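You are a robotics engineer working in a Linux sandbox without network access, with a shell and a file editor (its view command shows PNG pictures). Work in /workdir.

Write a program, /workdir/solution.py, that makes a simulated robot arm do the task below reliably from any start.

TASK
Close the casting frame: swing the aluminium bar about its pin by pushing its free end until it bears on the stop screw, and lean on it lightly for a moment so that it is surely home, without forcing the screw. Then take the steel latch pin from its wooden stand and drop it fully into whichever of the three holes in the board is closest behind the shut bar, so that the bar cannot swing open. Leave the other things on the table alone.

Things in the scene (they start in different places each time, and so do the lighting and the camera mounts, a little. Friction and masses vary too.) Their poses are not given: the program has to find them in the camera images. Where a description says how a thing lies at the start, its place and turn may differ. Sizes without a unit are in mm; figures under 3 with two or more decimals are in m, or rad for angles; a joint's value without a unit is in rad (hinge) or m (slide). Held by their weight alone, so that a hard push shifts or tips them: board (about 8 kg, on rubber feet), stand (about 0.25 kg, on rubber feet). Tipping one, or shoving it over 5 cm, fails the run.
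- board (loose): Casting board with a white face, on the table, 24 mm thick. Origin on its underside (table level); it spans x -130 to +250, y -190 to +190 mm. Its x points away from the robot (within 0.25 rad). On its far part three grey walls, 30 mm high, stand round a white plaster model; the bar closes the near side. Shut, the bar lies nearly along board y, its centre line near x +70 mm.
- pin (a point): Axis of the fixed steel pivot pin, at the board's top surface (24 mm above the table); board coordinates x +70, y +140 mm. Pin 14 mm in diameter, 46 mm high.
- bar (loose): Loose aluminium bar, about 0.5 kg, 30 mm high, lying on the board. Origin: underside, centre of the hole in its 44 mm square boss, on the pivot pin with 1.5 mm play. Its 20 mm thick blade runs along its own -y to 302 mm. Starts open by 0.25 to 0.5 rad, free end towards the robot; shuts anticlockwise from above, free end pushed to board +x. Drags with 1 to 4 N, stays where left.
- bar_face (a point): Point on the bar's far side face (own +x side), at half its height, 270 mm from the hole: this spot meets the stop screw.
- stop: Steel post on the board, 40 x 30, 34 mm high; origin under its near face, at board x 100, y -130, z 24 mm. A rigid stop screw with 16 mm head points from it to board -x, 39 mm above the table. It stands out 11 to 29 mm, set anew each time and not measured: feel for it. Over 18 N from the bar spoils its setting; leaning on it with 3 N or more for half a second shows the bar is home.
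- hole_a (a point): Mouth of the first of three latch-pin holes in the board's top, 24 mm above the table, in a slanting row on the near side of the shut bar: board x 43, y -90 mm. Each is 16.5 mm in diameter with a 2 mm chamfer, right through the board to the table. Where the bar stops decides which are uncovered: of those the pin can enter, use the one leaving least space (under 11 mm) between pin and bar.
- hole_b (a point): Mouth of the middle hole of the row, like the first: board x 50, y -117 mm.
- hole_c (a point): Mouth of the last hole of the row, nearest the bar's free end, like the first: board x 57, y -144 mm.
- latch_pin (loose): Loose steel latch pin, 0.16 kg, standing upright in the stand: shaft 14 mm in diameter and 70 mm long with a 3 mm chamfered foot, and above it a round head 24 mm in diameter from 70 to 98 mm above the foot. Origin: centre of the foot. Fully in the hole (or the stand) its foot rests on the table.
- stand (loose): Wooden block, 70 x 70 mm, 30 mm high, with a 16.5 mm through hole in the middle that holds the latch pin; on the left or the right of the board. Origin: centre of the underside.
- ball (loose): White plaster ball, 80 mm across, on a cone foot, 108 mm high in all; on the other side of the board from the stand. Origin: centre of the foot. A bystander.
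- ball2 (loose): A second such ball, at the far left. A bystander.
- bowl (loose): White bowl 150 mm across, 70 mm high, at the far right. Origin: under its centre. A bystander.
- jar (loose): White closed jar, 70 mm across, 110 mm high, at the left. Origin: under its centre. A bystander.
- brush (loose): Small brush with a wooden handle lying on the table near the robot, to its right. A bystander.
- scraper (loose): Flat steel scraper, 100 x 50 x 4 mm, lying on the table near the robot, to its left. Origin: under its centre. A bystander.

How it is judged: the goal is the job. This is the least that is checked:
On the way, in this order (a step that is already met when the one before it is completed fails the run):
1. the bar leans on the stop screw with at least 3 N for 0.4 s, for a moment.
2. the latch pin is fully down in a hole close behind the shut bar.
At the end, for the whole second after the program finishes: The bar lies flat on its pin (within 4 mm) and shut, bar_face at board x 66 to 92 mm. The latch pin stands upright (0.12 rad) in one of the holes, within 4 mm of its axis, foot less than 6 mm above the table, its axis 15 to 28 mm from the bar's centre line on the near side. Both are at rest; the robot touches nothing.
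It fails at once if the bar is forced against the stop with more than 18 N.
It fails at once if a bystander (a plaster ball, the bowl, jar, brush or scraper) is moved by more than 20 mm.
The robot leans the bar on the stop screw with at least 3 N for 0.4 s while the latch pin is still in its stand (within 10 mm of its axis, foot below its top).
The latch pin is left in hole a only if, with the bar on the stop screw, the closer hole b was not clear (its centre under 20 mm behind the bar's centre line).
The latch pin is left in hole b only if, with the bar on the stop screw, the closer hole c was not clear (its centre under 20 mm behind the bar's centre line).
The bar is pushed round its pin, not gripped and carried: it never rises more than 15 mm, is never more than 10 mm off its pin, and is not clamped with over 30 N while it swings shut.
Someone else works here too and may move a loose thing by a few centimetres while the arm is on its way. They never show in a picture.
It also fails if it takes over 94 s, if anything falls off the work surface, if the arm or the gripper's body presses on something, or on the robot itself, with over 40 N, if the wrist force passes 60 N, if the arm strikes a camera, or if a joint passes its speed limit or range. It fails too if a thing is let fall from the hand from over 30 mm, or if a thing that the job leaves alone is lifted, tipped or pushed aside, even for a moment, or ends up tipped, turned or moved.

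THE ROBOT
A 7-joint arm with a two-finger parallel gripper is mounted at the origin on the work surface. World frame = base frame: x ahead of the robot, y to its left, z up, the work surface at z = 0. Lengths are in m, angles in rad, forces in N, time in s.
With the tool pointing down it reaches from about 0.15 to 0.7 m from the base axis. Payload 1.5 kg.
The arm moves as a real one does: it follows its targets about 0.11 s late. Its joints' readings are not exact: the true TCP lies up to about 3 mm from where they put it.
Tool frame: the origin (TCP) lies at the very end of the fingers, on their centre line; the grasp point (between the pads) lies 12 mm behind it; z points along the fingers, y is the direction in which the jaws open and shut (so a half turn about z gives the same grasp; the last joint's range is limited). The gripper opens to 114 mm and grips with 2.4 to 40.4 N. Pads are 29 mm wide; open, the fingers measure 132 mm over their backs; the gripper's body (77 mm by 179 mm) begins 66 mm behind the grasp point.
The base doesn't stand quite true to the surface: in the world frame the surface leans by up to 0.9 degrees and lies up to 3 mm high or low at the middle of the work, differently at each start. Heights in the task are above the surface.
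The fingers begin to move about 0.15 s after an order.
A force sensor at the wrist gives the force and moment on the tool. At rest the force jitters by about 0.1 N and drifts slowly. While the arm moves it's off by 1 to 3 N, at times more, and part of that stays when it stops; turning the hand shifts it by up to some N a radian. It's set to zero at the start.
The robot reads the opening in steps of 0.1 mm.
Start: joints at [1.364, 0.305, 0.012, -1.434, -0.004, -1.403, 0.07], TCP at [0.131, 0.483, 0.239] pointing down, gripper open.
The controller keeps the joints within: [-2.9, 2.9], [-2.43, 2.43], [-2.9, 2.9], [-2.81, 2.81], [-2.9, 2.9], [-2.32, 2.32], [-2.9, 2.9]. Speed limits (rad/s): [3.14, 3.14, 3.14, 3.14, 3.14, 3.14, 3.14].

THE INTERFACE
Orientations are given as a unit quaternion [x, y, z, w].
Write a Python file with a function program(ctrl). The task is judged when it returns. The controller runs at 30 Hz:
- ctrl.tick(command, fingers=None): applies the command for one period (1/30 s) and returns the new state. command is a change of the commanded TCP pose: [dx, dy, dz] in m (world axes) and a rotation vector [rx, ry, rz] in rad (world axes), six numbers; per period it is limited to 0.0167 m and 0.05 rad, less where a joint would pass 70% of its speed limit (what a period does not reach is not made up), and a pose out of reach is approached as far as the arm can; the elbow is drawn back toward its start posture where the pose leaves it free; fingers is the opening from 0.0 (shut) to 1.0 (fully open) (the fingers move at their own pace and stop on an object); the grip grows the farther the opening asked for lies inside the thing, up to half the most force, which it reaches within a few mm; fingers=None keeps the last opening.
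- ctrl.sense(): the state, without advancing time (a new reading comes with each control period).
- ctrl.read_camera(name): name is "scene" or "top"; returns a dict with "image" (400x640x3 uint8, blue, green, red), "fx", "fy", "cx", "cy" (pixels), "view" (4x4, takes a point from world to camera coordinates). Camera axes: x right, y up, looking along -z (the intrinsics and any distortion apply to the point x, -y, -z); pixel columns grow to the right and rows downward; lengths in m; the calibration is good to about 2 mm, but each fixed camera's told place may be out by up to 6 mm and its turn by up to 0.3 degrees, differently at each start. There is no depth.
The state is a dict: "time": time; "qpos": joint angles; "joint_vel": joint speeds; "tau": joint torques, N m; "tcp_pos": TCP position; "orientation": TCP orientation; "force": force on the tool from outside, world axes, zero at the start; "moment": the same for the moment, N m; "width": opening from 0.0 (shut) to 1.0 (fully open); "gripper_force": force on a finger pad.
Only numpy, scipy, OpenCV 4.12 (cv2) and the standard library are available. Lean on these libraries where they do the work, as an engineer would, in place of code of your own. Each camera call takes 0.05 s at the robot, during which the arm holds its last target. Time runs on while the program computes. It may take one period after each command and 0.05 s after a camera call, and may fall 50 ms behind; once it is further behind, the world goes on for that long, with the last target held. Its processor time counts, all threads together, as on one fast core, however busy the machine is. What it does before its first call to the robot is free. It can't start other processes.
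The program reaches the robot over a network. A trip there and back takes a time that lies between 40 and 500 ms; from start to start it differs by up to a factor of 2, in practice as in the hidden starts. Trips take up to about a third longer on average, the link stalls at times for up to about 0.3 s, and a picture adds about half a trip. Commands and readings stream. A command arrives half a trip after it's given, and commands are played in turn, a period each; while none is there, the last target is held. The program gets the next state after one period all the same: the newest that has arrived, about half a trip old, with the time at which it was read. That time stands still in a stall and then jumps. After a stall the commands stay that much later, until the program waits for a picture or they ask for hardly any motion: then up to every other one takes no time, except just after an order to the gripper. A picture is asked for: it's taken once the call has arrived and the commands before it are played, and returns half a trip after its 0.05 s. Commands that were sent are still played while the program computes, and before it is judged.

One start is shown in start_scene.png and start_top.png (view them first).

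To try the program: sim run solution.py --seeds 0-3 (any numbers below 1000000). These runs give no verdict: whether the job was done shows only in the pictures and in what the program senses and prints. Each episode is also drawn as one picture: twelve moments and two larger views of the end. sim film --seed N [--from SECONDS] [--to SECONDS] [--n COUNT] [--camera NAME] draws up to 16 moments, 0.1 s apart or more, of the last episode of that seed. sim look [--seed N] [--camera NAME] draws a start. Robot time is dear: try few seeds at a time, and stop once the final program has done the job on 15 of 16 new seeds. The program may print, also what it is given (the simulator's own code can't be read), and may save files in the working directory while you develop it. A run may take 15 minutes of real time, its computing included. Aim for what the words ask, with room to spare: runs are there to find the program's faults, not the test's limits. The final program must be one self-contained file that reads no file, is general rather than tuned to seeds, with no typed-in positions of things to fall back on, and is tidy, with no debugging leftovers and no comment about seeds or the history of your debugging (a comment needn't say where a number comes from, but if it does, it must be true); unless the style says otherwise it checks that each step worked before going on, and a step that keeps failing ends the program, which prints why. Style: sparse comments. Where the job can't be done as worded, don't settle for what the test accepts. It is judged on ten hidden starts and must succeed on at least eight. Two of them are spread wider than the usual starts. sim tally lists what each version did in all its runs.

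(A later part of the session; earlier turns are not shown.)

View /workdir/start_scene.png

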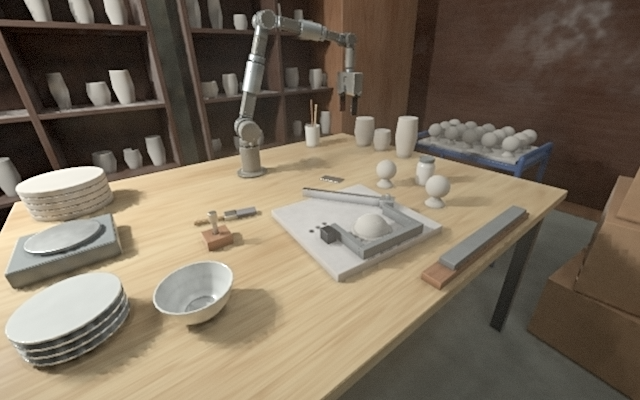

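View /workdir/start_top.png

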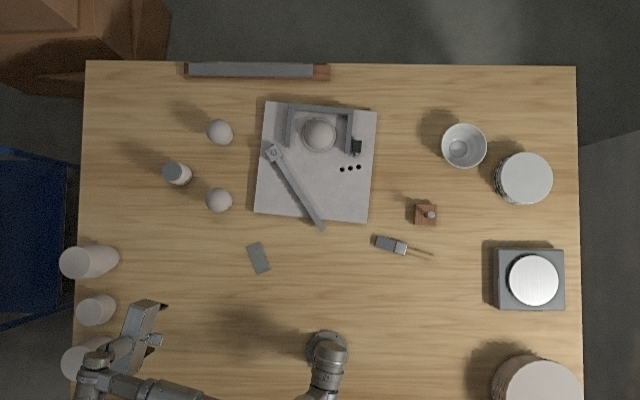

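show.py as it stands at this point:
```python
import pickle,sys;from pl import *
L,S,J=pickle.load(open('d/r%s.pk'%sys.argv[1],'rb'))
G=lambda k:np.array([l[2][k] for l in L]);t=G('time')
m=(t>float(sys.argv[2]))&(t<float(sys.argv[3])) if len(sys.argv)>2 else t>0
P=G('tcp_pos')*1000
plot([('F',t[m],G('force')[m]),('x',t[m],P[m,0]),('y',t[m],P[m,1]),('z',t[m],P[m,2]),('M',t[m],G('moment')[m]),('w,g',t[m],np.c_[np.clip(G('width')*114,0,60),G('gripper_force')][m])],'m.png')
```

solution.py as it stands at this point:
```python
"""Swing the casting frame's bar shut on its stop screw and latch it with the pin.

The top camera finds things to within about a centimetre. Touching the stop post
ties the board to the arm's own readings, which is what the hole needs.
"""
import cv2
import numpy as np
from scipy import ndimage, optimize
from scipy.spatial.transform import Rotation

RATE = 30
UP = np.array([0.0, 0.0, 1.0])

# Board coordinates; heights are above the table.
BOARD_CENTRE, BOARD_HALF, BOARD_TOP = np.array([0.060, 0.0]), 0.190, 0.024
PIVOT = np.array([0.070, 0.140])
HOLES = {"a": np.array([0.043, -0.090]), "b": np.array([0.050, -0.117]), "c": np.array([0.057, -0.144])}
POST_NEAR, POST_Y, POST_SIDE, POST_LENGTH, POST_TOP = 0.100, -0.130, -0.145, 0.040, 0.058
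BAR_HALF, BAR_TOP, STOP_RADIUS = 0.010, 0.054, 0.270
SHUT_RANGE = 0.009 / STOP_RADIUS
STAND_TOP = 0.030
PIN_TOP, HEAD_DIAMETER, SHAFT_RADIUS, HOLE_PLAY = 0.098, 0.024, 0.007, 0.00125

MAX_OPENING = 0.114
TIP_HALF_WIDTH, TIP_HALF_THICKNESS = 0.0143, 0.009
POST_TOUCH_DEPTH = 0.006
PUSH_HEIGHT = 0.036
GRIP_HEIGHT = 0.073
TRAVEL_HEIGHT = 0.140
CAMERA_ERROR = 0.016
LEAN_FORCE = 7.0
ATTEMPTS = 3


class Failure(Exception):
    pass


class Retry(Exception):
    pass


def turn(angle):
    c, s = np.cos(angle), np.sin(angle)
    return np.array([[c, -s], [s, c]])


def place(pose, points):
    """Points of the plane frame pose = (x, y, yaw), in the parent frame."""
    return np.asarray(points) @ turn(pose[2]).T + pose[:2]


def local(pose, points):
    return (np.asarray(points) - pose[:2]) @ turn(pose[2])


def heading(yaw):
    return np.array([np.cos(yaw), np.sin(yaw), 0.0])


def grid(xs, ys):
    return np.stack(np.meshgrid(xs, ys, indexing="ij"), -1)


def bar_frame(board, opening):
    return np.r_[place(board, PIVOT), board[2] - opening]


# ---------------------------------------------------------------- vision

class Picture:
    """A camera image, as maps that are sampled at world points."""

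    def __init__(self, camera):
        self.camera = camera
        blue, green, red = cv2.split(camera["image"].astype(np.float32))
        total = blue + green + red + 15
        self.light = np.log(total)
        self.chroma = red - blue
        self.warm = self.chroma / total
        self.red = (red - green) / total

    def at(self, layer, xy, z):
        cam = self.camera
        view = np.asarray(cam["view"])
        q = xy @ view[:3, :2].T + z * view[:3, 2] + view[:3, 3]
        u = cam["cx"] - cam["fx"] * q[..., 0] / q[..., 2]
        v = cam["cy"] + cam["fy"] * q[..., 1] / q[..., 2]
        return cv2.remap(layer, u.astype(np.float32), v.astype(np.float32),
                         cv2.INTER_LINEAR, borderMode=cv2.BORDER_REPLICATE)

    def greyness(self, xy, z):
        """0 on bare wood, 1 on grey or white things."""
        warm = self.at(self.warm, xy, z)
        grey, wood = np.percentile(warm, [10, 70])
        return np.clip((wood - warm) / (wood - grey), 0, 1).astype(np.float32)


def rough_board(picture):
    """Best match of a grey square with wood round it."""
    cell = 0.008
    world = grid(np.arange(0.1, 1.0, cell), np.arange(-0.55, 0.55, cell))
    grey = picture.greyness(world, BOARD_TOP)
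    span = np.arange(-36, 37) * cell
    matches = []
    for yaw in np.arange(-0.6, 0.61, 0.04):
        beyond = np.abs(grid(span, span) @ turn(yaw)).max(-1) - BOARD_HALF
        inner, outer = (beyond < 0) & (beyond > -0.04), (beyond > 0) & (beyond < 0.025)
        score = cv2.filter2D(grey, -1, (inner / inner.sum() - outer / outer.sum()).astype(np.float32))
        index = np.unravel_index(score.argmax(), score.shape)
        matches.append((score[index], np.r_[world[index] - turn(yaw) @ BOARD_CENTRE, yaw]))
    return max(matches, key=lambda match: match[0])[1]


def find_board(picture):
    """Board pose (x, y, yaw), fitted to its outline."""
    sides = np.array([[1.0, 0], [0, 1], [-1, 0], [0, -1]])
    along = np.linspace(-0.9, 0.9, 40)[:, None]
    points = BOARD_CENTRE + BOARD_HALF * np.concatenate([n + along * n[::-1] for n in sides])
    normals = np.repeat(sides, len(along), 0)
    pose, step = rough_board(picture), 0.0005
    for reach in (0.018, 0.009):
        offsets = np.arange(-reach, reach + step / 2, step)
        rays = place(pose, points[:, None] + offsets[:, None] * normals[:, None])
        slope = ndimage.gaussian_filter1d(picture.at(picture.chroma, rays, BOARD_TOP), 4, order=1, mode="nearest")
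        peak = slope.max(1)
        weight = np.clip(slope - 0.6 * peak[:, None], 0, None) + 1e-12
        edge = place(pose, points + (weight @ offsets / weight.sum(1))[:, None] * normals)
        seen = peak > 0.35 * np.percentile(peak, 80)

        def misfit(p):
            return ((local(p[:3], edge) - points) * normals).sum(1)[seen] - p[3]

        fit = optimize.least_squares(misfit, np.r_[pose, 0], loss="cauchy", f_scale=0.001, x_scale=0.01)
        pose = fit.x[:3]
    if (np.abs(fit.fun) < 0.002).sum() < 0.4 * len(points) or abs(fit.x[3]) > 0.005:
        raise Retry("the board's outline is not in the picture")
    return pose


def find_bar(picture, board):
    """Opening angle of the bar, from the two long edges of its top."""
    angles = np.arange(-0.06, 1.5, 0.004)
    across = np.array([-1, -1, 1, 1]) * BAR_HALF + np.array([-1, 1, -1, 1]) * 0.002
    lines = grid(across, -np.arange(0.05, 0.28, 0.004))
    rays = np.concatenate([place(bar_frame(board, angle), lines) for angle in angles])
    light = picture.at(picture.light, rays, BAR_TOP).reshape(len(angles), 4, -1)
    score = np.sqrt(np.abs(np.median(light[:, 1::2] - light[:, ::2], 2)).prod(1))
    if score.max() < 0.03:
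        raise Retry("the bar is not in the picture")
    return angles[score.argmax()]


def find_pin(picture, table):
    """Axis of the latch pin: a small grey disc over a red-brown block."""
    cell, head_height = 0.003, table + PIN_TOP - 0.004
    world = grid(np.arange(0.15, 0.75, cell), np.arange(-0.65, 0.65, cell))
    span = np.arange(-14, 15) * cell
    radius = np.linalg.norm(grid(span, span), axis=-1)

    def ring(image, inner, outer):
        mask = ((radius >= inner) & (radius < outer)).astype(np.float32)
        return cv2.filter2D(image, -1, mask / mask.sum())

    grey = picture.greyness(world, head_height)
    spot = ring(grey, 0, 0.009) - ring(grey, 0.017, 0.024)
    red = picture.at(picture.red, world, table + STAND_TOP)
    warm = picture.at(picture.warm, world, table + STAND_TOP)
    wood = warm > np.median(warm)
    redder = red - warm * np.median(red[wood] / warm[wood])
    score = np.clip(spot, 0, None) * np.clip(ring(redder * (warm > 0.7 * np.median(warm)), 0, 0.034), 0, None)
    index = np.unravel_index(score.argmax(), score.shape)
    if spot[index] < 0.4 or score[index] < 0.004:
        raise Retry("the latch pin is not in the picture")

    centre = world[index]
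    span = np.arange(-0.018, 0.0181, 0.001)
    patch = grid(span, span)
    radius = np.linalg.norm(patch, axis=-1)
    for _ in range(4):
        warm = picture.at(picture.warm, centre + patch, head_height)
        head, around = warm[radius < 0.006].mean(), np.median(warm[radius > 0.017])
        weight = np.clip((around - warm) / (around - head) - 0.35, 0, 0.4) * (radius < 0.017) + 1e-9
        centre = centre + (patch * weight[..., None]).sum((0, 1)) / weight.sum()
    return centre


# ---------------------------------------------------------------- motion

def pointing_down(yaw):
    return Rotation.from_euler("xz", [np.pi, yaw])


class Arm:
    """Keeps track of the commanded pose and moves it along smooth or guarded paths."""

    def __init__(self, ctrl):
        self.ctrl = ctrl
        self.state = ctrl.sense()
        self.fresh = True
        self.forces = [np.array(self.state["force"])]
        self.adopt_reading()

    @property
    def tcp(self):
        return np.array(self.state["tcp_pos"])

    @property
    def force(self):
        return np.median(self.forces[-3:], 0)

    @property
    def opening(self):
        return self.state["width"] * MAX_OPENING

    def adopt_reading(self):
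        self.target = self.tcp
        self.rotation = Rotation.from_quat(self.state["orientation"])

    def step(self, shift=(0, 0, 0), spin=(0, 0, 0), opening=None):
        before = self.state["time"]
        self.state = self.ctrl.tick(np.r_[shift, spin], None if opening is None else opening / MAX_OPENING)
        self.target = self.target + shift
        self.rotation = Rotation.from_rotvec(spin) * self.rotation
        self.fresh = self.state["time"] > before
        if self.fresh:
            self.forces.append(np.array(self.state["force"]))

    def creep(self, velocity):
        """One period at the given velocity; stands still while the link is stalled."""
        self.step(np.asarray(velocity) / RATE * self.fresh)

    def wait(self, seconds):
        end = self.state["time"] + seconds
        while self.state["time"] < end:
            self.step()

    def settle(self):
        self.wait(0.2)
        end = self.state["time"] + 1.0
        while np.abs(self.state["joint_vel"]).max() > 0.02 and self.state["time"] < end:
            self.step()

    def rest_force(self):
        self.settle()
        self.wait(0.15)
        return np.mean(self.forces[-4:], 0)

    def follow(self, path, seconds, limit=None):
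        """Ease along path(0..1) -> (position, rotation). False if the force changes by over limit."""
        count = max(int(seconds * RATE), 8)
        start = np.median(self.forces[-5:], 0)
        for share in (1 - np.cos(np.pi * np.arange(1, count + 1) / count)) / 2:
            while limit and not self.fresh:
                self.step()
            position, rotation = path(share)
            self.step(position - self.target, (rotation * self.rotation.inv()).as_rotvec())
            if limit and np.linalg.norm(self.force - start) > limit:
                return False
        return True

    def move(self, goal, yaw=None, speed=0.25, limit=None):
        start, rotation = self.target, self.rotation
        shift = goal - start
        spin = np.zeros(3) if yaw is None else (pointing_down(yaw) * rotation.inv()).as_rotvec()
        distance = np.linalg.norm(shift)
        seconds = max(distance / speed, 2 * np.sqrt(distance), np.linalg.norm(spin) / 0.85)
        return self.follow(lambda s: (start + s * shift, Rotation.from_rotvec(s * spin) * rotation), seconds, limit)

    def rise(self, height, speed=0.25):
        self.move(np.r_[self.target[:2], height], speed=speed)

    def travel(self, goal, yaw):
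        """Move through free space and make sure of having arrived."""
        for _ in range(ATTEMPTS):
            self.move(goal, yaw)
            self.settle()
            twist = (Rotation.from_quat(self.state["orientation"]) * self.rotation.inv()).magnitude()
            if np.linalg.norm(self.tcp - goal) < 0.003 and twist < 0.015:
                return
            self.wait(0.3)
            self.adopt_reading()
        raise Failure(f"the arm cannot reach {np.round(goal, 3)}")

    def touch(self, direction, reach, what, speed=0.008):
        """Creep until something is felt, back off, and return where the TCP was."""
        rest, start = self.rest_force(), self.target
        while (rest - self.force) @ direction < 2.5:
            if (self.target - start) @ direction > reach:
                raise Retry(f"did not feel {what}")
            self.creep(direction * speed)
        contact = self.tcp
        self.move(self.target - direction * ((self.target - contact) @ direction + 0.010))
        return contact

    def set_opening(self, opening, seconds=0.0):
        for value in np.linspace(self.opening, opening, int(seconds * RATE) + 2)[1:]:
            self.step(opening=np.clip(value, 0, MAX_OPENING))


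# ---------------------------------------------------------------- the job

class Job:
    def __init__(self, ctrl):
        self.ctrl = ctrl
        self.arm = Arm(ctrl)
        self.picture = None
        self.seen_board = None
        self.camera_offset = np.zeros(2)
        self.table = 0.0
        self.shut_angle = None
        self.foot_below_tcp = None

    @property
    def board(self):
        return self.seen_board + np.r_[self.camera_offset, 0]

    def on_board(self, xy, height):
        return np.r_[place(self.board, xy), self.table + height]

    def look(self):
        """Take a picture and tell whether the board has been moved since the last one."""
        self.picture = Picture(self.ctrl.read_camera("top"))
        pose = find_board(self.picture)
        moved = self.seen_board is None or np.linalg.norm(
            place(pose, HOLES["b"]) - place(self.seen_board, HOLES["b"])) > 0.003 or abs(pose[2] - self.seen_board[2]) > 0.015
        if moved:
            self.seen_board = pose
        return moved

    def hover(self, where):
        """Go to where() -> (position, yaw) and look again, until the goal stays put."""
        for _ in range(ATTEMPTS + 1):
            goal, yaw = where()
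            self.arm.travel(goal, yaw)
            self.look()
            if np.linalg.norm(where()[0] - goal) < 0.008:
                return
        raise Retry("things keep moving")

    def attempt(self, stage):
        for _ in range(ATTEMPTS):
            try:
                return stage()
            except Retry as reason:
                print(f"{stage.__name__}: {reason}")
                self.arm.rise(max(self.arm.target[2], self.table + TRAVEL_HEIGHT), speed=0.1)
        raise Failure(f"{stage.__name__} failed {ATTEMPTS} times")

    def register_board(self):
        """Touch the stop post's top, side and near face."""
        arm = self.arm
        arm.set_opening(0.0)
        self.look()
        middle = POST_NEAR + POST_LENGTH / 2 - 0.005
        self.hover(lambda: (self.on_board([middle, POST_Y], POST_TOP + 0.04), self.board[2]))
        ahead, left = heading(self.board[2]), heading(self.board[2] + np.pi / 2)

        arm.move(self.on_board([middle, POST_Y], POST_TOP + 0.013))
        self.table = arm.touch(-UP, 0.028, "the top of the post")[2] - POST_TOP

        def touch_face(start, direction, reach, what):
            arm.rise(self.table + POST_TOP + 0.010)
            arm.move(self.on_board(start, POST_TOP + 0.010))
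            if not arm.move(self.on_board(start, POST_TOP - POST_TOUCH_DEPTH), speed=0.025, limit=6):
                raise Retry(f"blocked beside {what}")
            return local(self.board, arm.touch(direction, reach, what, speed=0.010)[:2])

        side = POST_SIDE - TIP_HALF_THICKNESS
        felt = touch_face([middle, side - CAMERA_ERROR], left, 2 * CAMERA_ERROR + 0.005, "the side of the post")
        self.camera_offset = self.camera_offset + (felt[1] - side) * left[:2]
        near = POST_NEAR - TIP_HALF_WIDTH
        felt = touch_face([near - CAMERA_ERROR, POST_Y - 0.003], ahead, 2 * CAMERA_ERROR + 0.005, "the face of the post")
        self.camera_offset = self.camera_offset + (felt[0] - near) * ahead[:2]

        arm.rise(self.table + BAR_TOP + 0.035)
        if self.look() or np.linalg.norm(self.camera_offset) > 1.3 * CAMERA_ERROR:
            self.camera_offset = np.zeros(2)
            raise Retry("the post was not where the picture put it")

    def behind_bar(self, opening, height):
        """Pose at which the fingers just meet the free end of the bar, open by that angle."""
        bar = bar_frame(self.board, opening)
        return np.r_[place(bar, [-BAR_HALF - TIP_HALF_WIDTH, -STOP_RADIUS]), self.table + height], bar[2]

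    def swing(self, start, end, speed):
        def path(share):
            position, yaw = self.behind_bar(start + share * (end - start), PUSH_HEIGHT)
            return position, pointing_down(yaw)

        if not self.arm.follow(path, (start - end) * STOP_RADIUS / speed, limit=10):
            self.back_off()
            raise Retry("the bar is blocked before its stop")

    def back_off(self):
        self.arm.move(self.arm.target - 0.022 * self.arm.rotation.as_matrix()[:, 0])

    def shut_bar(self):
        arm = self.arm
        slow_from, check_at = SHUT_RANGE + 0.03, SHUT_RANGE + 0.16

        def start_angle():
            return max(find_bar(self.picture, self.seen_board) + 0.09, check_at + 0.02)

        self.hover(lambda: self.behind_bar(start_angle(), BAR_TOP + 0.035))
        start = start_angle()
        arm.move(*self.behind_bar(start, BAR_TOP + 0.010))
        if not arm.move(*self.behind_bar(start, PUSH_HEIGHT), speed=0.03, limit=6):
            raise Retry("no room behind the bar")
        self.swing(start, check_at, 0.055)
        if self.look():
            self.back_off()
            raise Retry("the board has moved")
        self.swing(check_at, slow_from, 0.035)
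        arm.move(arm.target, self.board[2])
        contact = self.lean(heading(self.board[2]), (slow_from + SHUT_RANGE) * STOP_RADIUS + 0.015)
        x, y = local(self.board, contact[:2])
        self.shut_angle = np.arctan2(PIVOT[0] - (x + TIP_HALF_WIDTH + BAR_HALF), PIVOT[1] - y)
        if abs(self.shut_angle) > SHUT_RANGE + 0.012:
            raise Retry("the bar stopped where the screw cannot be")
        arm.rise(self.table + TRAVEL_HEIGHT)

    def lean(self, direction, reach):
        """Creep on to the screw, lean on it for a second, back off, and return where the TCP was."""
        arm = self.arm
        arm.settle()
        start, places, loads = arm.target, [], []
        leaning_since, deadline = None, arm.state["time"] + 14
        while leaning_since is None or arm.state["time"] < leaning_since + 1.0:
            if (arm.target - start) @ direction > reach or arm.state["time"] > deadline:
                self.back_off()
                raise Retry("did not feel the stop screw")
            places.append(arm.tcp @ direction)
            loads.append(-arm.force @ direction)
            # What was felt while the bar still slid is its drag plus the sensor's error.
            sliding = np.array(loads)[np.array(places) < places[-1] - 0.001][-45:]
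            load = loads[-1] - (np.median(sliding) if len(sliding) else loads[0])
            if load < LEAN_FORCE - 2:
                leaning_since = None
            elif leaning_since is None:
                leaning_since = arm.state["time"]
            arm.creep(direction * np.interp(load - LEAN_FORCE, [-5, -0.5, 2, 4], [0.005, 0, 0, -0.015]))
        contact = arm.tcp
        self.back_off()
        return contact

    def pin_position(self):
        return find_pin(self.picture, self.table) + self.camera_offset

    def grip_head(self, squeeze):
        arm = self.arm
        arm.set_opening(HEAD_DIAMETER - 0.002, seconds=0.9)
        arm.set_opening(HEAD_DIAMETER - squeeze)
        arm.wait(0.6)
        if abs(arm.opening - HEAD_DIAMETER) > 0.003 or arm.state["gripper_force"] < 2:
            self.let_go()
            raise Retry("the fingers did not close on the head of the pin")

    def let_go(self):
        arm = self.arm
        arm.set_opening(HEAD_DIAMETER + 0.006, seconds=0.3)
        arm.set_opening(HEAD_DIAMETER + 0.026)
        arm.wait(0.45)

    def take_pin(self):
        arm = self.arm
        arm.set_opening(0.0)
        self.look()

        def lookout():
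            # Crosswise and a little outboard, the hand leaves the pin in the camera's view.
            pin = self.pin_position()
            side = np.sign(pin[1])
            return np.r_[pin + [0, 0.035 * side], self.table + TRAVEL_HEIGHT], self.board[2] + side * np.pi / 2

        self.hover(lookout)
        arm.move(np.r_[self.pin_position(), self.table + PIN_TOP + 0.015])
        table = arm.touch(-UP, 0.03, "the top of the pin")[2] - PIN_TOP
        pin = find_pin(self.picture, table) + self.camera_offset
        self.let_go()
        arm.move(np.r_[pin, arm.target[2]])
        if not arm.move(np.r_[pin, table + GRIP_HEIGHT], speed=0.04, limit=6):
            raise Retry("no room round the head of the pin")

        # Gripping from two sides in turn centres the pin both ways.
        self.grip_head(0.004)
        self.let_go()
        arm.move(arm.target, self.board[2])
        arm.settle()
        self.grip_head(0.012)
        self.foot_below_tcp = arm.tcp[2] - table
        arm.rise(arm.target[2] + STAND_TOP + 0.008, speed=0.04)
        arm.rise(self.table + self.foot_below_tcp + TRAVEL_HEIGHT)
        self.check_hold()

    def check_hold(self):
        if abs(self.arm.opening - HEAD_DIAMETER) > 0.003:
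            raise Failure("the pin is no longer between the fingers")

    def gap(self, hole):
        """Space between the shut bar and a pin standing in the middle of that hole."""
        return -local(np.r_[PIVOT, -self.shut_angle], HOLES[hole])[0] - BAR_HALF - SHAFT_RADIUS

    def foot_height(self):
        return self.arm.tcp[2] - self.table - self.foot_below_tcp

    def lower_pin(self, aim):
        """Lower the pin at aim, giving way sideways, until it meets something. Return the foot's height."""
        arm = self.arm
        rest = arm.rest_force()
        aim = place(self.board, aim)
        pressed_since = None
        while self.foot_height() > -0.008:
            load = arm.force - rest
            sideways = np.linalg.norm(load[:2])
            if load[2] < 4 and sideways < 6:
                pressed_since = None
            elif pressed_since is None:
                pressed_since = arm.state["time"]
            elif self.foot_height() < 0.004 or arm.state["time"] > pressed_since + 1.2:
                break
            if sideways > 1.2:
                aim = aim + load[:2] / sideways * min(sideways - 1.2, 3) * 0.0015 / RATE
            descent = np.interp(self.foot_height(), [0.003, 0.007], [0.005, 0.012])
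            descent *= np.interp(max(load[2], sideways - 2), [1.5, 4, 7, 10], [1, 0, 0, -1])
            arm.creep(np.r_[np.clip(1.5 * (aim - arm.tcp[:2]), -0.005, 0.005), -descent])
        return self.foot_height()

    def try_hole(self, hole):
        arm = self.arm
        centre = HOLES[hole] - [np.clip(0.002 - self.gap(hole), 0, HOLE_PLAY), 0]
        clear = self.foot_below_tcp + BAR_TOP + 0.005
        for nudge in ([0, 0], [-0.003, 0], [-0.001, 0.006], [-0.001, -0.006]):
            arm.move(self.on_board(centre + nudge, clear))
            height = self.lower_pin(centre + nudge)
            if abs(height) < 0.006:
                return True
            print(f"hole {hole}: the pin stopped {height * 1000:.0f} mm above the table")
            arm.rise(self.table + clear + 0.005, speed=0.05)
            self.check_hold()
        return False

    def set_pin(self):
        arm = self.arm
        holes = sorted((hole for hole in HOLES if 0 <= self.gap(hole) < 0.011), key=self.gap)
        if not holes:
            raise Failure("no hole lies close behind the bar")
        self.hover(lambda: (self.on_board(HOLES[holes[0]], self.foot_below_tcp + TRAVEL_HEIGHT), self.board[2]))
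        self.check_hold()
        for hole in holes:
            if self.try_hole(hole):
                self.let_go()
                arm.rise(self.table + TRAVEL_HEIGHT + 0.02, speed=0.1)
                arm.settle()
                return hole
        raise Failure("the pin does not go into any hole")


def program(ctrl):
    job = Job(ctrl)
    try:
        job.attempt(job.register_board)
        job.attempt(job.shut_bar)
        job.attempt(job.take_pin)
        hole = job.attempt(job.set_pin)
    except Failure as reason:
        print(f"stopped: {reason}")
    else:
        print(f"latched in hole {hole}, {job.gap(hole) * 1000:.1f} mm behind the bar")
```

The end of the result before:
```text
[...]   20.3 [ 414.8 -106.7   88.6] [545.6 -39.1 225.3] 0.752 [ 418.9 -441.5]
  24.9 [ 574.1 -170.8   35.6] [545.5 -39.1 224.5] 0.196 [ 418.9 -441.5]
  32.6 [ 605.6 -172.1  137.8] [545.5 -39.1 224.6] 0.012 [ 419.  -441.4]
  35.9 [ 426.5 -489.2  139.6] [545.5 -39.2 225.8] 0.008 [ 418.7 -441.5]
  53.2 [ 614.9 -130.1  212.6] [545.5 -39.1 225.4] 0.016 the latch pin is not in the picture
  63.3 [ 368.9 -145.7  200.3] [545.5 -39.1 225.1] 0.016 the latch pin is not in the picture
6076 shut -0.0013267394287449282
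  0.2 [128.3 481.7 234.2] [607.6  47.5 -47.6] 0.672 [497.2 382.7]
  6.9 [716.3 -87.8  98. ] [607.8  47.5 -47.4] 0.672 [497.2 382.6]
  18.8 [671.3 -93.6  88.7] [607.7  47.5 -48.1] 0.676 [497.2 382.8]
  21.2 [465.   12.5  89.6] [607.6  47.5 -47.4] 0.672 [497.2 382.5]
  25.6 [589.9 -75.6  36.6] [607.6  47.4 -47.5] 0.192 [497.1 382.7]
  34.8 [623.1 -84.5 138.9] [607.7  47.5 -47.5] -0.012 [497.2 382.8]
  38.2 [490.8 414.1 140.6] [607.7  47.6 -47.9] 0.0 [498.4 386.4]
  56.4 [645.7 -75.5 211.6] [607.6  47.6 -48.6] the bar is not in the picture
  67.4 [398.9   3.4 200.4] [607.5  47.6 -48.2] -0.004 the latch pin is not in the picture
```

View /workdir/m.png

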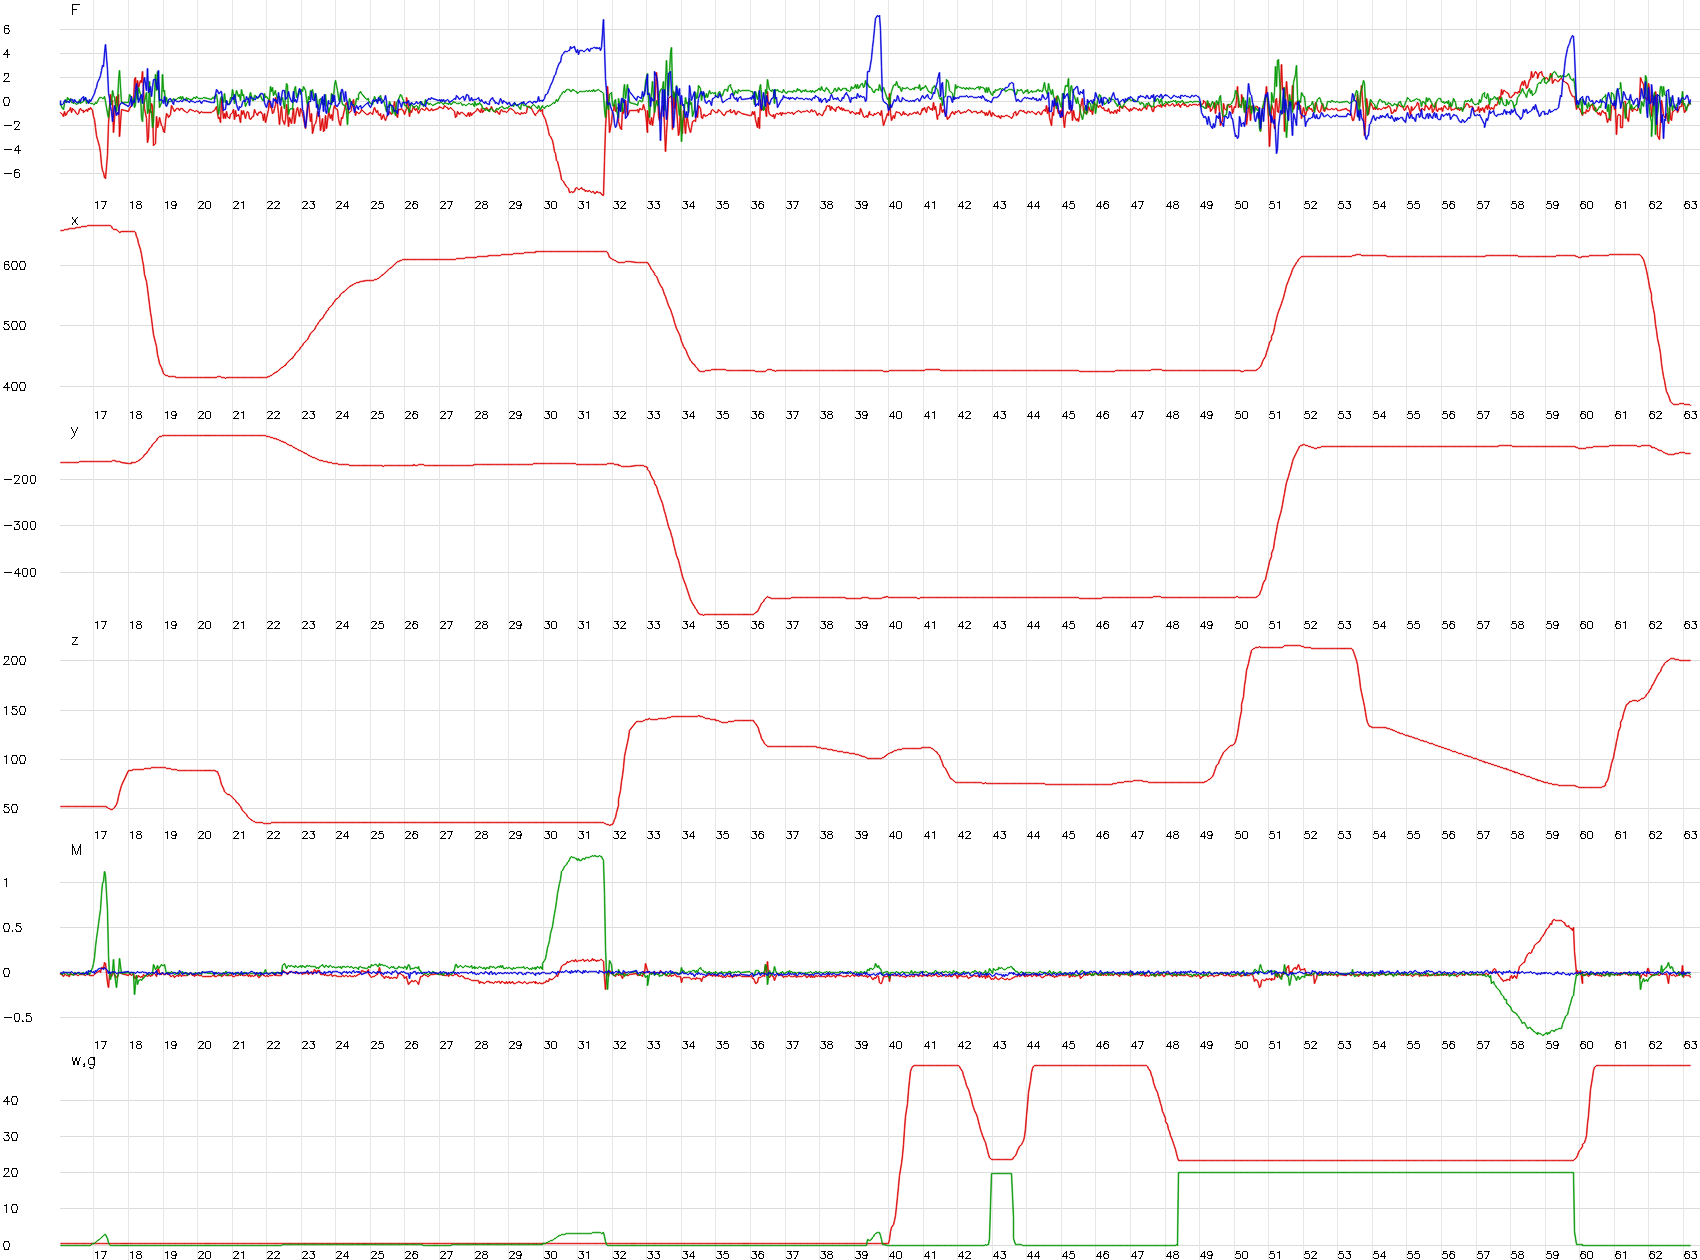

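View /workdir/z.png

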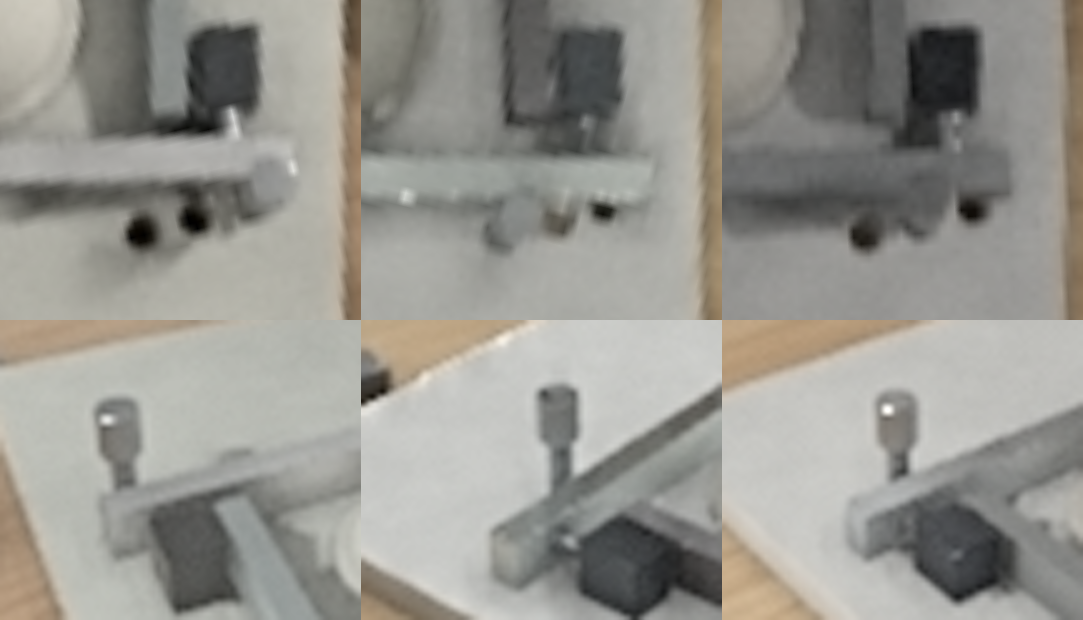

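```bash
cd /workdir; python3 show.py 5781 0 45; cat > t3.py <<'E'
import pickle,sys,cv2,numpy as np
from solution import *
np.set_printoptions(precision=1,suppress=True,linewidth=150)
o=[]
for k in sys.argv[1:]:
    L,S,J=pickle.load(open('d/r%s.pk'%k,'rb'))
    a,b=S[0][1]['image'],S[-2][1]['image']
    o.append(np.dstack([a[...,1],b[...,1],b[...,1]]))
    B=J['seen_board']+np.r_[J['camera_offset'],0]
    i=max(i for i,l in enumerate(L) if l[2]['gripper_force']>15)
    print(k)
    for c,f,s in L[i-190:i:10]:
        print('%.1f'%s['time'],local(B,s['tcp_pos'][:2])*1000,round((s['tcp_pos'][2]-J['table']-J['foot_below_tcp'])*1000,1),s['force'][:2]@turn(B[2]),s['force'][2].round(1),(Rotation.from_quat(s['orientation'])*pointing_down(B[2]).inv()).as_rotvec()*1000)
cv2.imwrite('z.png',np.hstack(o))
E
python3 t3.py 5781 5454 6076
```

View /workdir/m.png

View /workdir/z.png

```text
5781
59.9 [  56.9 -144. ] 62.2 [ 0.8 -0.7] -1.8 [-1.4 -4.3 -0.1]
60.2 [  56.8 -144. ] 59.5 [ 1.4 -0.7] -1.7 [-0.4 -1.  -0.1]
60.5 [  56.6 -144. ] 55.5 [ 1.1 -0.9] -1.5 [ 0.1 -0.   0. ]
60.9 [  56.6 -144. ] 51.5 [ 1.5 -0.8] -1.6 [ 0.1  0.  -0.1]
61.2 [  56.6 -144. ] 47.5 [ 1.  -1.1] -1.4 [ 0.   0.1 -0. ]
61.5 [  56.7 -144. ] 43.5 [ 0.8 -1.1] -1.3 [ 0.1 -0.   0. ]
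61.9 [  56.6 -144. ] 39.6 [ 1.4 -0.6] -1.5 [ 0.1  0.1 -0. ]
62.2 [  56.7 -144. ] 36.3 [ 1.1 -0.9] -1.1 [0.1 0.  0. ]
62.5 [  56.7 -144. ] 32.3 [ 1.2 -0.7] -1.2 [0.1 0.1 0. ]
62.9 [  56.7 -144. ] 28.4 [ 1.2 -1.3] -1.6 [ 0.   0.1 -0.1]
63.2 [  56.7 -144. ] 24.3 [ 1.3 -0.7] -1.2 [ 0.1 -0.  -0.1]
63.5 [  56.7 -144. ] 20.3 [ 0.7 -0.9] -1.2 [ 0.  -0.1 -0.1]
63.9 [  56.7 -144. ] 16.3 [ 1.2 -1. ] -1.9 [ 0. -0. -0.]
64.2 [  56.7 -144. ] 12.3 [ 1.  -1.1] -1.2 [0. 0. 0.]
64.5 [  56.7 -144. ] 8.4 [ 0.8 -0.9] -1.2 [0. 0. 0.]
64.9 [  56.7 -144. ] 4.3 [ 1.2 -0.9] -1.3 [ 0.1  0.  -0. ]
65.2 [  56.7 -144. ] 1.4 [ 1.1 -1. ] -1.4 [0.1 0.1 0. ]
65.5 [  56.7 -144. ] -0.2 [ 1.5 -0.9] -1.2 [ 0. -0. -0.]
65.9 [  56.7 -144. ] -0.4 [ 1.1 -0.7] 2.1 [-0.3 -0.3 -0. ]
5454
53.5 [ 44.2 -91.1] 133.8 [-1.   0.6] 0.1 [-1.2 -5.3 -1.1]
53.8 [ 43.9 -90.6] 68.9 [ 0.1 -0.6] -3.2 [ 0.4 -1.1 -0.8]
54.2 [ 43.3 -90.3] 59.5 [-0.7 -0.1] -1.3 [-0.2 -0.7 -0.4]
54.5 [ 43.1 -90. ] 58.1 [-0.4 -0.1] -1.3 [-0.2 -0.7 -0.1]
54.8 [ 42.9 -90. ] 53.5 [-0.5 -0.3] -1.3 [-0.   0.  -0.1]
55.2 [ 43. -90.] 49.6 [-0.7  0.2] -1.4 [ 0.   0.1 -0.1]
55.5 [ 42.9 -90. ] 45.5 [-0.7  0.1] -1.4 [ 0.   0.1 -0.2]
55.8 [ 43. -90.] 41.6 [-0.1 -0.2] -1.3 [-0.   0.1 -0.1]
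56.2 [ 43. -90.] 37.5 [-0.7  0. ] -1.2 [ 0.   0.1 -0.1]
56.5 [ 43. -90.] 33.6 [-0.6 -0.3] -1.5 [ 0.1  0.  -0.1]
56.8 [ 43. -90.] 29.6 [-0.4  0.1] -1.3 [ 0.   0.1 -0. ]
57.2 [ 43. -90.] 25.5 [-0.7  0.3] -1.4 [ 0.1  0.  -0.1]
57.5 [ 44.2 -90.1] 21.6 [-0.6  0.4] -0.7 [ 0.1 -3.6 -0. ]
57.8 [ 44.  -88.7] 17.9 [ 0.8 -0.5] -0.7 [-0.7 -2.4  3. ]
58.2 [ 43.4 -89. ] 13.7 [ 0.7 -0.4] -1.1 [ 0.2 -1.9  3. ]
58.5 [ 42.9 -89.9] 9.6 [1.3 0.5] -1.0 [ 1.5 -1.6  1.2]
58.8 [ 42.8 -90.1] 5.6 [2.7 1. ] -1.2 [ 2.1 -1.   0.1]
59.2 [ 42.9 -90.5] 2.3 [2.8 1.6] -0.9 [ 2.1 -0.  -0.4]
59.5 [ 43.2 -90.6] 0.6 [2.3 1.7] 1.5 [ 0.1  1.3 -0.9]
6076
57.2 [  50.2 -117. ] 62.6 [-0.5 -0.5] -2.6 [ 0.6 -4.6  0.4]
57.5 [  50.  -117.6] 59.8 [-0.6 -0.4] -1.8 [-1.3 -1.1 -0.9]
57.9 [  49.9 -116.5] 55.6 [-0.8 -0.6] -1.4 [-0.2  0.1  0.6]
58.2 [  49.9 -117.1] 51.9 [-0.7 -0.3] -2.3 [ 0.   0.3 -0.1]
58.5 [  50.  -117.1] 49.2 [-0.5 -0.5] -1.5 [ 0.1 -0.  -0. ]
58.9 [  50. -117.] 45.1 [-0.5  0. ] -1.9 [0.1 0.  0. ]
59.2 [  50. -117.] 41.2 [-0.7 -0.2] -2.0 [0.  0.1 0. ]
59.5 [  50. -117.] 37.1 [-0.7 -0.7] -1.7 [0.1 0.  0.1]
59.9 [  50. -117.] 33.2 [-0.5 -0.5] -1.4 [ 0.1 -0.  -0. ]
60.2 [  50. -117.] 29.1 [-0.5 -0.5] -1.6 [ 0.1 -0.   0.1]
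60.5 [  50. -117.] 25.2 [-1.  -0.3] -1.8 [0.  0.1 0.1]
60.9 [  50. -117.] 21.2 [-0.4 -0.4] -1.9 [ 0.1 -0.   0. ]
61.2 [  50. -117.] 17.1 [-0.3 -0.4] -1.9 [0. 0. 0.]
61.5 [  50. -117.] 13.3 [-0.4 -0.6] -1.7 [ 0. -0.  0.]
61.9 [  50. -117.] 9.1 [-0.4 -0. ] -1.4 [ 0.1 -0.   0. ]
62.2 [  50. -117.] 5.1 [-0.4 -0.5] -2.1 [ 0.1  0.  -0. ]
62.5 [  50. -117.] 1.7 [-0.3 -0.5] -1.8 [0.1 0.  0. ]
62.9 [  50. -117.] -0.1 [-0.1 -0.4] -2.0 [-0.  -0.   0.1]
63.2 [  50.1 -117. ] -0.5 [-0.5 -0.2] 1.9 [-0.1 -0.5  0.1]
```

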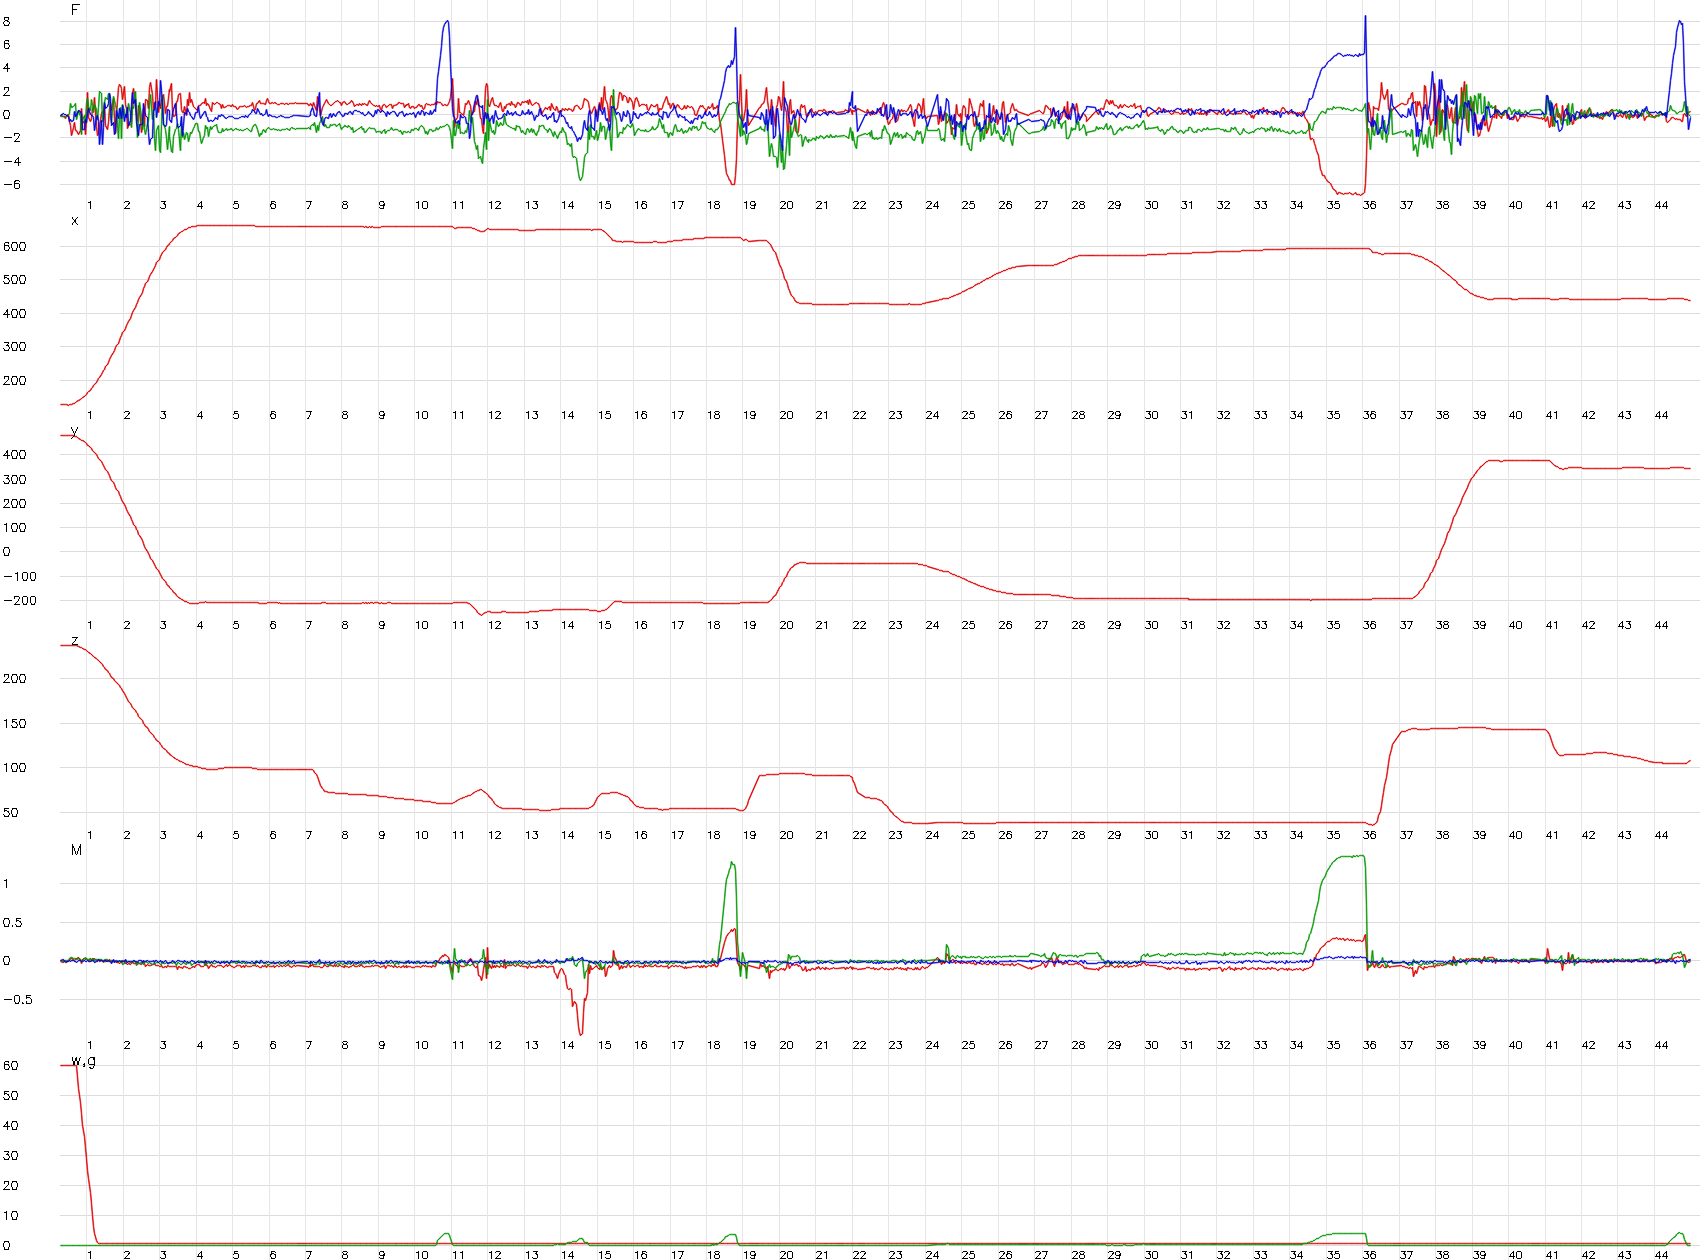

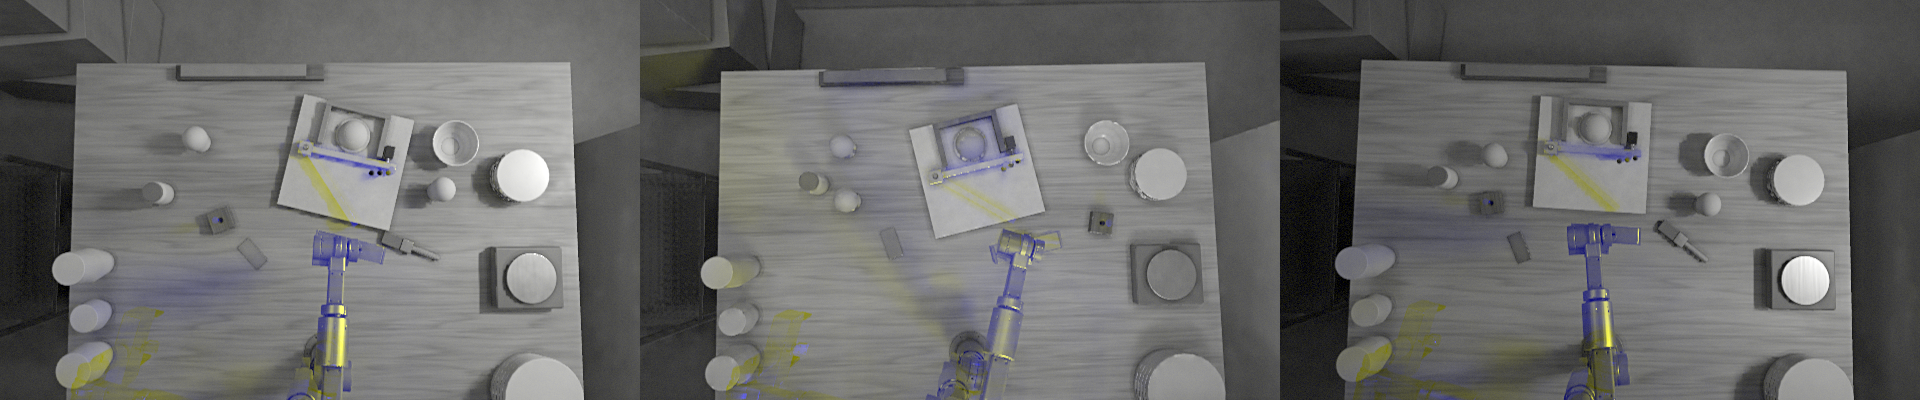

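```bash
cd /workdir; python3 - <<'E'
s=open('solution.py').read()
def R(a,b):
    global s
    assert s.count(a)==1,a
    s=s.replace(a,b)
R('''    def settle(self):
        self.wait(0.2)
        end = self.state["time"] + 1.0
        while np.abs(self.state["joint_vel"]).max() > 0.02 and self.state["time"] < end:
            self.step()

    def rest_force(self):
        self.settle()
        self.wait(0.15)
        return np.mean(self.forces[-4:], 0)
''','''    def rest_force(self):
        self.wait(0.55)
        return np.mean(self.forces[-5:], 0)
''')
R('''        for _ in range(ATTEMPTS):
            self.move(goal, yaw)
            self.settle()
            twist = (Rotation.from_quat(self.state["orientation"]) * self.rotation.inv()).magnitude()
            if np.linalg.norm(self.tcp - goal) < 0.003 and twist < 0.015:
                return
            self.wait(0.3)
            self.adopt_reading()
''','''        for _ in range(ATTEMPTS):
            self.move(goal, yaw)
            for _ in range(5):
                self.wait(0.3)
                twist = (Rotation.from_quat(self.state["orientation"]) * self.rotation.inv()).magnitude()
                if self.in_step and np.linalg.norm(self.tcp - goal) < 0.003 and twist < 0.015:
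                    return
            self.adopt_reading()
            self.in_step = True
''')
R('''        self.adopt_reading()

    @property
    def tcp''','''        self.adopt_reading()
        # Until the arm has moved once, its reading lies some mm off the controller's target.
        self.in_step = False

    @property
    def tcp''')
R('''direction + 0.010))
''','''direction + 0.010))
        self.wait(0.15)
''')
R("CAMERA_ERROR = 0.016","CAMERA_ERROR = 0.020")
R("reach, what, speed=0.010)","reach, what, speed=0.012)")
R("1.3 * CAMERA_ERROR","1.25 * CAMERA_ERROR")
R("        arm.settle()\n        start, places","        arm.wait(0.3)\n        start, places")
R("[0, 0.035 * side]","[0, 0.06 * side]")
R('''        self.grip_head(0.004)
        self.let_go()
        arm.move(arm.target, self.board[2])
        arm.settle()
        self.grip_head(0.012)
''','''        self.grip_head(0.003)
        centred = arm.tcp
        self.let_go()
        arm.move(centred, self.board[2])
        arm.wait(0.3)
        self.grip_head(0.012)
        self.pin_ahead_of_tcp = (centred - arm.tcp) @ heading(self.board[2])
''')
R("        self.foot_below_tcp = None\n","        self.foot_below_tcp = None\n        self.pin_ahead_of_tcp = None\n")
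R("[np.clip(0.002 - self.gap(hole), 0, HOLE_PLAY), 0]","[np.clip(0.002 - self.gap(hole), 0, HOLE_PLAY) + self.pin_ahead_of_tcp, 0]")
R('''            if sideways > 1.2:
                aim = aim + load[:2] / sideways * min(sideways - 1.2, 3) * 0.0015 / RATE
''','''            guided = guided or sideways > 1.5 or self.foot_height() < BOARD_TOP + 0.003
            if guided:
                drift = 0.002 * np.clip(sideways - 1, 0, 3) * load[:2] / (sideways + 1e-9)
            else:
                drift = np.clip(1.5 * (aim - arm.tcp[:2]), -0.005, 0.005)
''')
R("np.r_[np.clip(1.5 * (aim - arm.tcp[:2]), -0.005, 0.005), -descent]","np.r_[drift, -descent]")
R("        pressed_since = None\n        while","        pressed_since, guided = None, False\n        while")
R("                arm.settle()\n","                arm.wait(0.3)\n")
open('solution.py','w').write(s)
w=open('wrap.txt').read().replace("j.arm.settle()","j.arm.wait(.2)").replace("x='foot %.1f'%(self.foot_below_tcp*1000)","x='foot %.1f ahead %.1f'%(self.foot_below_tcp*1000,self.pin_ahead_of_tcp*1000)")
open('wrap.txt','w').write(w)
E
grep -n settle solution.py; cat solution.py wrap.txt > dev.py; sim run dev.py --seeds 3-8
```

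```text
seed 3: ran (62.23 s, 0.44 s of it while the program computed)
  peaks (forces smoothed over 0.04 s; joint_speed as a share of its limit): {'wrist_N': 8.78, 'joint_speed': 0.41}
  printed:
    0.0-0.0 look board [567.3 -68.9  39.6]
    0.0-19.1 register_board off [-0.2  2.2] table 1.3
    19.1-31.2 shut_bar ang 0.0270 gaps [  3.8  -3.9 -11.7]
    31.2-47.8 take_pin foot 72.6 ahead 0.0
    50.8-57.5 lower_pin h -1.6 at [ 43.  -90.9] aim [ 43. -90.]
    latched in hole a, 3.8 mm behind the bar
    log 5672
seed 4: ran (64.06 s, 0.45 s of it while the program computed)
  peaks (forces smoothed over 0.04 s; joint_speed as a share of its limit): {'wrist_N': 10.54, 'joint_speed': 0.47}
  printed:
    0.0-0.0 look board [ 575.1  -56.3 -214.4]
    0.0-19.3 register_board off [ 8.3 -1.8] table 4.2
    19.3-33.1 shut_bar ang -0.0066 gaps [11.5  4.7 -2.1]
    33.1-49.8 take_pin foot 72.7 ahead -0.2
    52.7-59.1 lower_pin h 0.1 at [  50.3 -117.1] aim [  50.2 -117. ]
    latched in hole b, 4.7 mm behind the bar
    log 5751
seed 5: ran (62.98 s, 0.45 s of it while the program computed)
  peaks (forces smoothed over 0.04 s; joint_speed as a share of its limit): {'wrist_N': 10.43, 'joint_speed': 0.52}
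  printed:
    0.0-0.0 look board [ 590.8  -20.3 -111.3]
    0.0-18.9 register_board off [ 3.1 -3.4] table -1.5
    18.9-31.7 shut_bar ang 0.0302 gaps [  3.   -4.8 -12.6]
    31.7-48.7 take_pin foot 74.3 ahead -0.6
    51.5-58.0 lower_pin h 0.4 at [ 43.7 -90.1] aim [ 43.6 -90. ]
    latched in hole a, 3.0 mm behind the bar
    log 5907
seed 6: stopped at 94.01 s: out of time (94.01 s, 0.48 s of it while the program computed)
  peaks (forces smoothed over 0.04 s; joint_speed as a share of its limit): {'wrist_N': 8.99, 'joint_speed': 0.56}
  printed:
    0.0-0.0 look board [527.2 -53.7 -59.9]
    0.0-19.3 register_board off [3.6 0.6] table 2.3
    19.3-35.0 shut_bar ang -0.0310 gaps [17.1 11.   4.8]
    35.0-51.0 take_pin foot 72.3 ahead -1.2
    53.7-60.7 lower_pin h 23.6 at [  58.6 -144.2] aim [  58.2 -144. ]
    hole c: the pin stopped 24 mm above the table
    61.7-66.7 lower_pin h 24.0 at [  55.4 -144. ] aim [  55.2 -144. ]
    hole c: the pin stopped 24 mm above the table
    67.7-74.9 lower_pin h 24.1 at [  57.1 -137.9] aim [  57.2 -138. ]
    hole c: the pin stopped 24 mm above the table
    75.9-80.9 lower_pin h 24.1 at [  57.4 -150. ] aim [  57.2 -150. ]
    hole c: the pin stopped 24 mm above the table
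    82.0-87.0 lower_pin h 23.8 at [  51.6 -116.9] aim [  51.2 -117. ]
    hole b: the pin stopped 24 mm above the table
    88.0-93.1 lower_pin h 24.1 at [  48.6 -116.8] aim [  48.2 -117. ]
    hole b: the pin stopped 24 mm above the table
    log 5272
seed 7: ran (62.84 s, 0.58 s of it while the program computed)
  peaks (forces smoothed over 0.04 s; joint_speed as a share of its limit): {'wrist_N': 9.1, 'joint_speed': 0.51}
  printed:
    0.0-0.0 look board [ 576.5   50.5 -135.5]
    0.0-18.7 register_board off [ 1.9 -1.5] table 2.9
    18.7-31.6 shut_bar ang 0.0131 gaps [ 7.  -0.4 -7.7]
    31.6-48.3 take_pin foot 72.5 ahead -0.1
    51.2-57.7 lower_pin h -0.2 at [ 44.2 -90.3] aim [ 43.1 -90. ]
    latched in hole a, 7.0 mm behind the bar
    log 5764
seed 8: ran (66.51 s, 0.55 s of it while the program computed)
  peaks (forces smoothed over 0.04 s; joint_speed as a share of its limit): {'wrist_N': 10.7, 'joint_speed': 0.54}
  printed:
    0.0-0.0 look board [540.4 109.1 142.1]
    0.0-19.2 register_board off [2.1 1. ] table 0.7
    19.2-35.5 shut_bar ang -0.0237 gaps [15.4  9.1  2.7]
    35.5-51.8 take_pin foot 72.3 ahead -0.4
    54.9-61.4 lower_pin h 0.0 at [  57.9 -144. ] aim [  57.4 -144. ]
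    latched in hole c, 2.7 mm behind the bar
    log 5403
seed 3 drawn, picture: /workdir/pics/film_23_3.png
seed 4 drawn, picture: /workdir/pics/film_23_4.png
seed 5 drawn, picture: /workdir/pics/film_23_5.png
seed 6 drawn, picture: /workdir/pics/film_23_6.png
seed 7 drawn, picture: /workdir/pics/film_23_7.png
seed 8 drawn, picture: /workdir/pics/film_23_8.png
6 run
```

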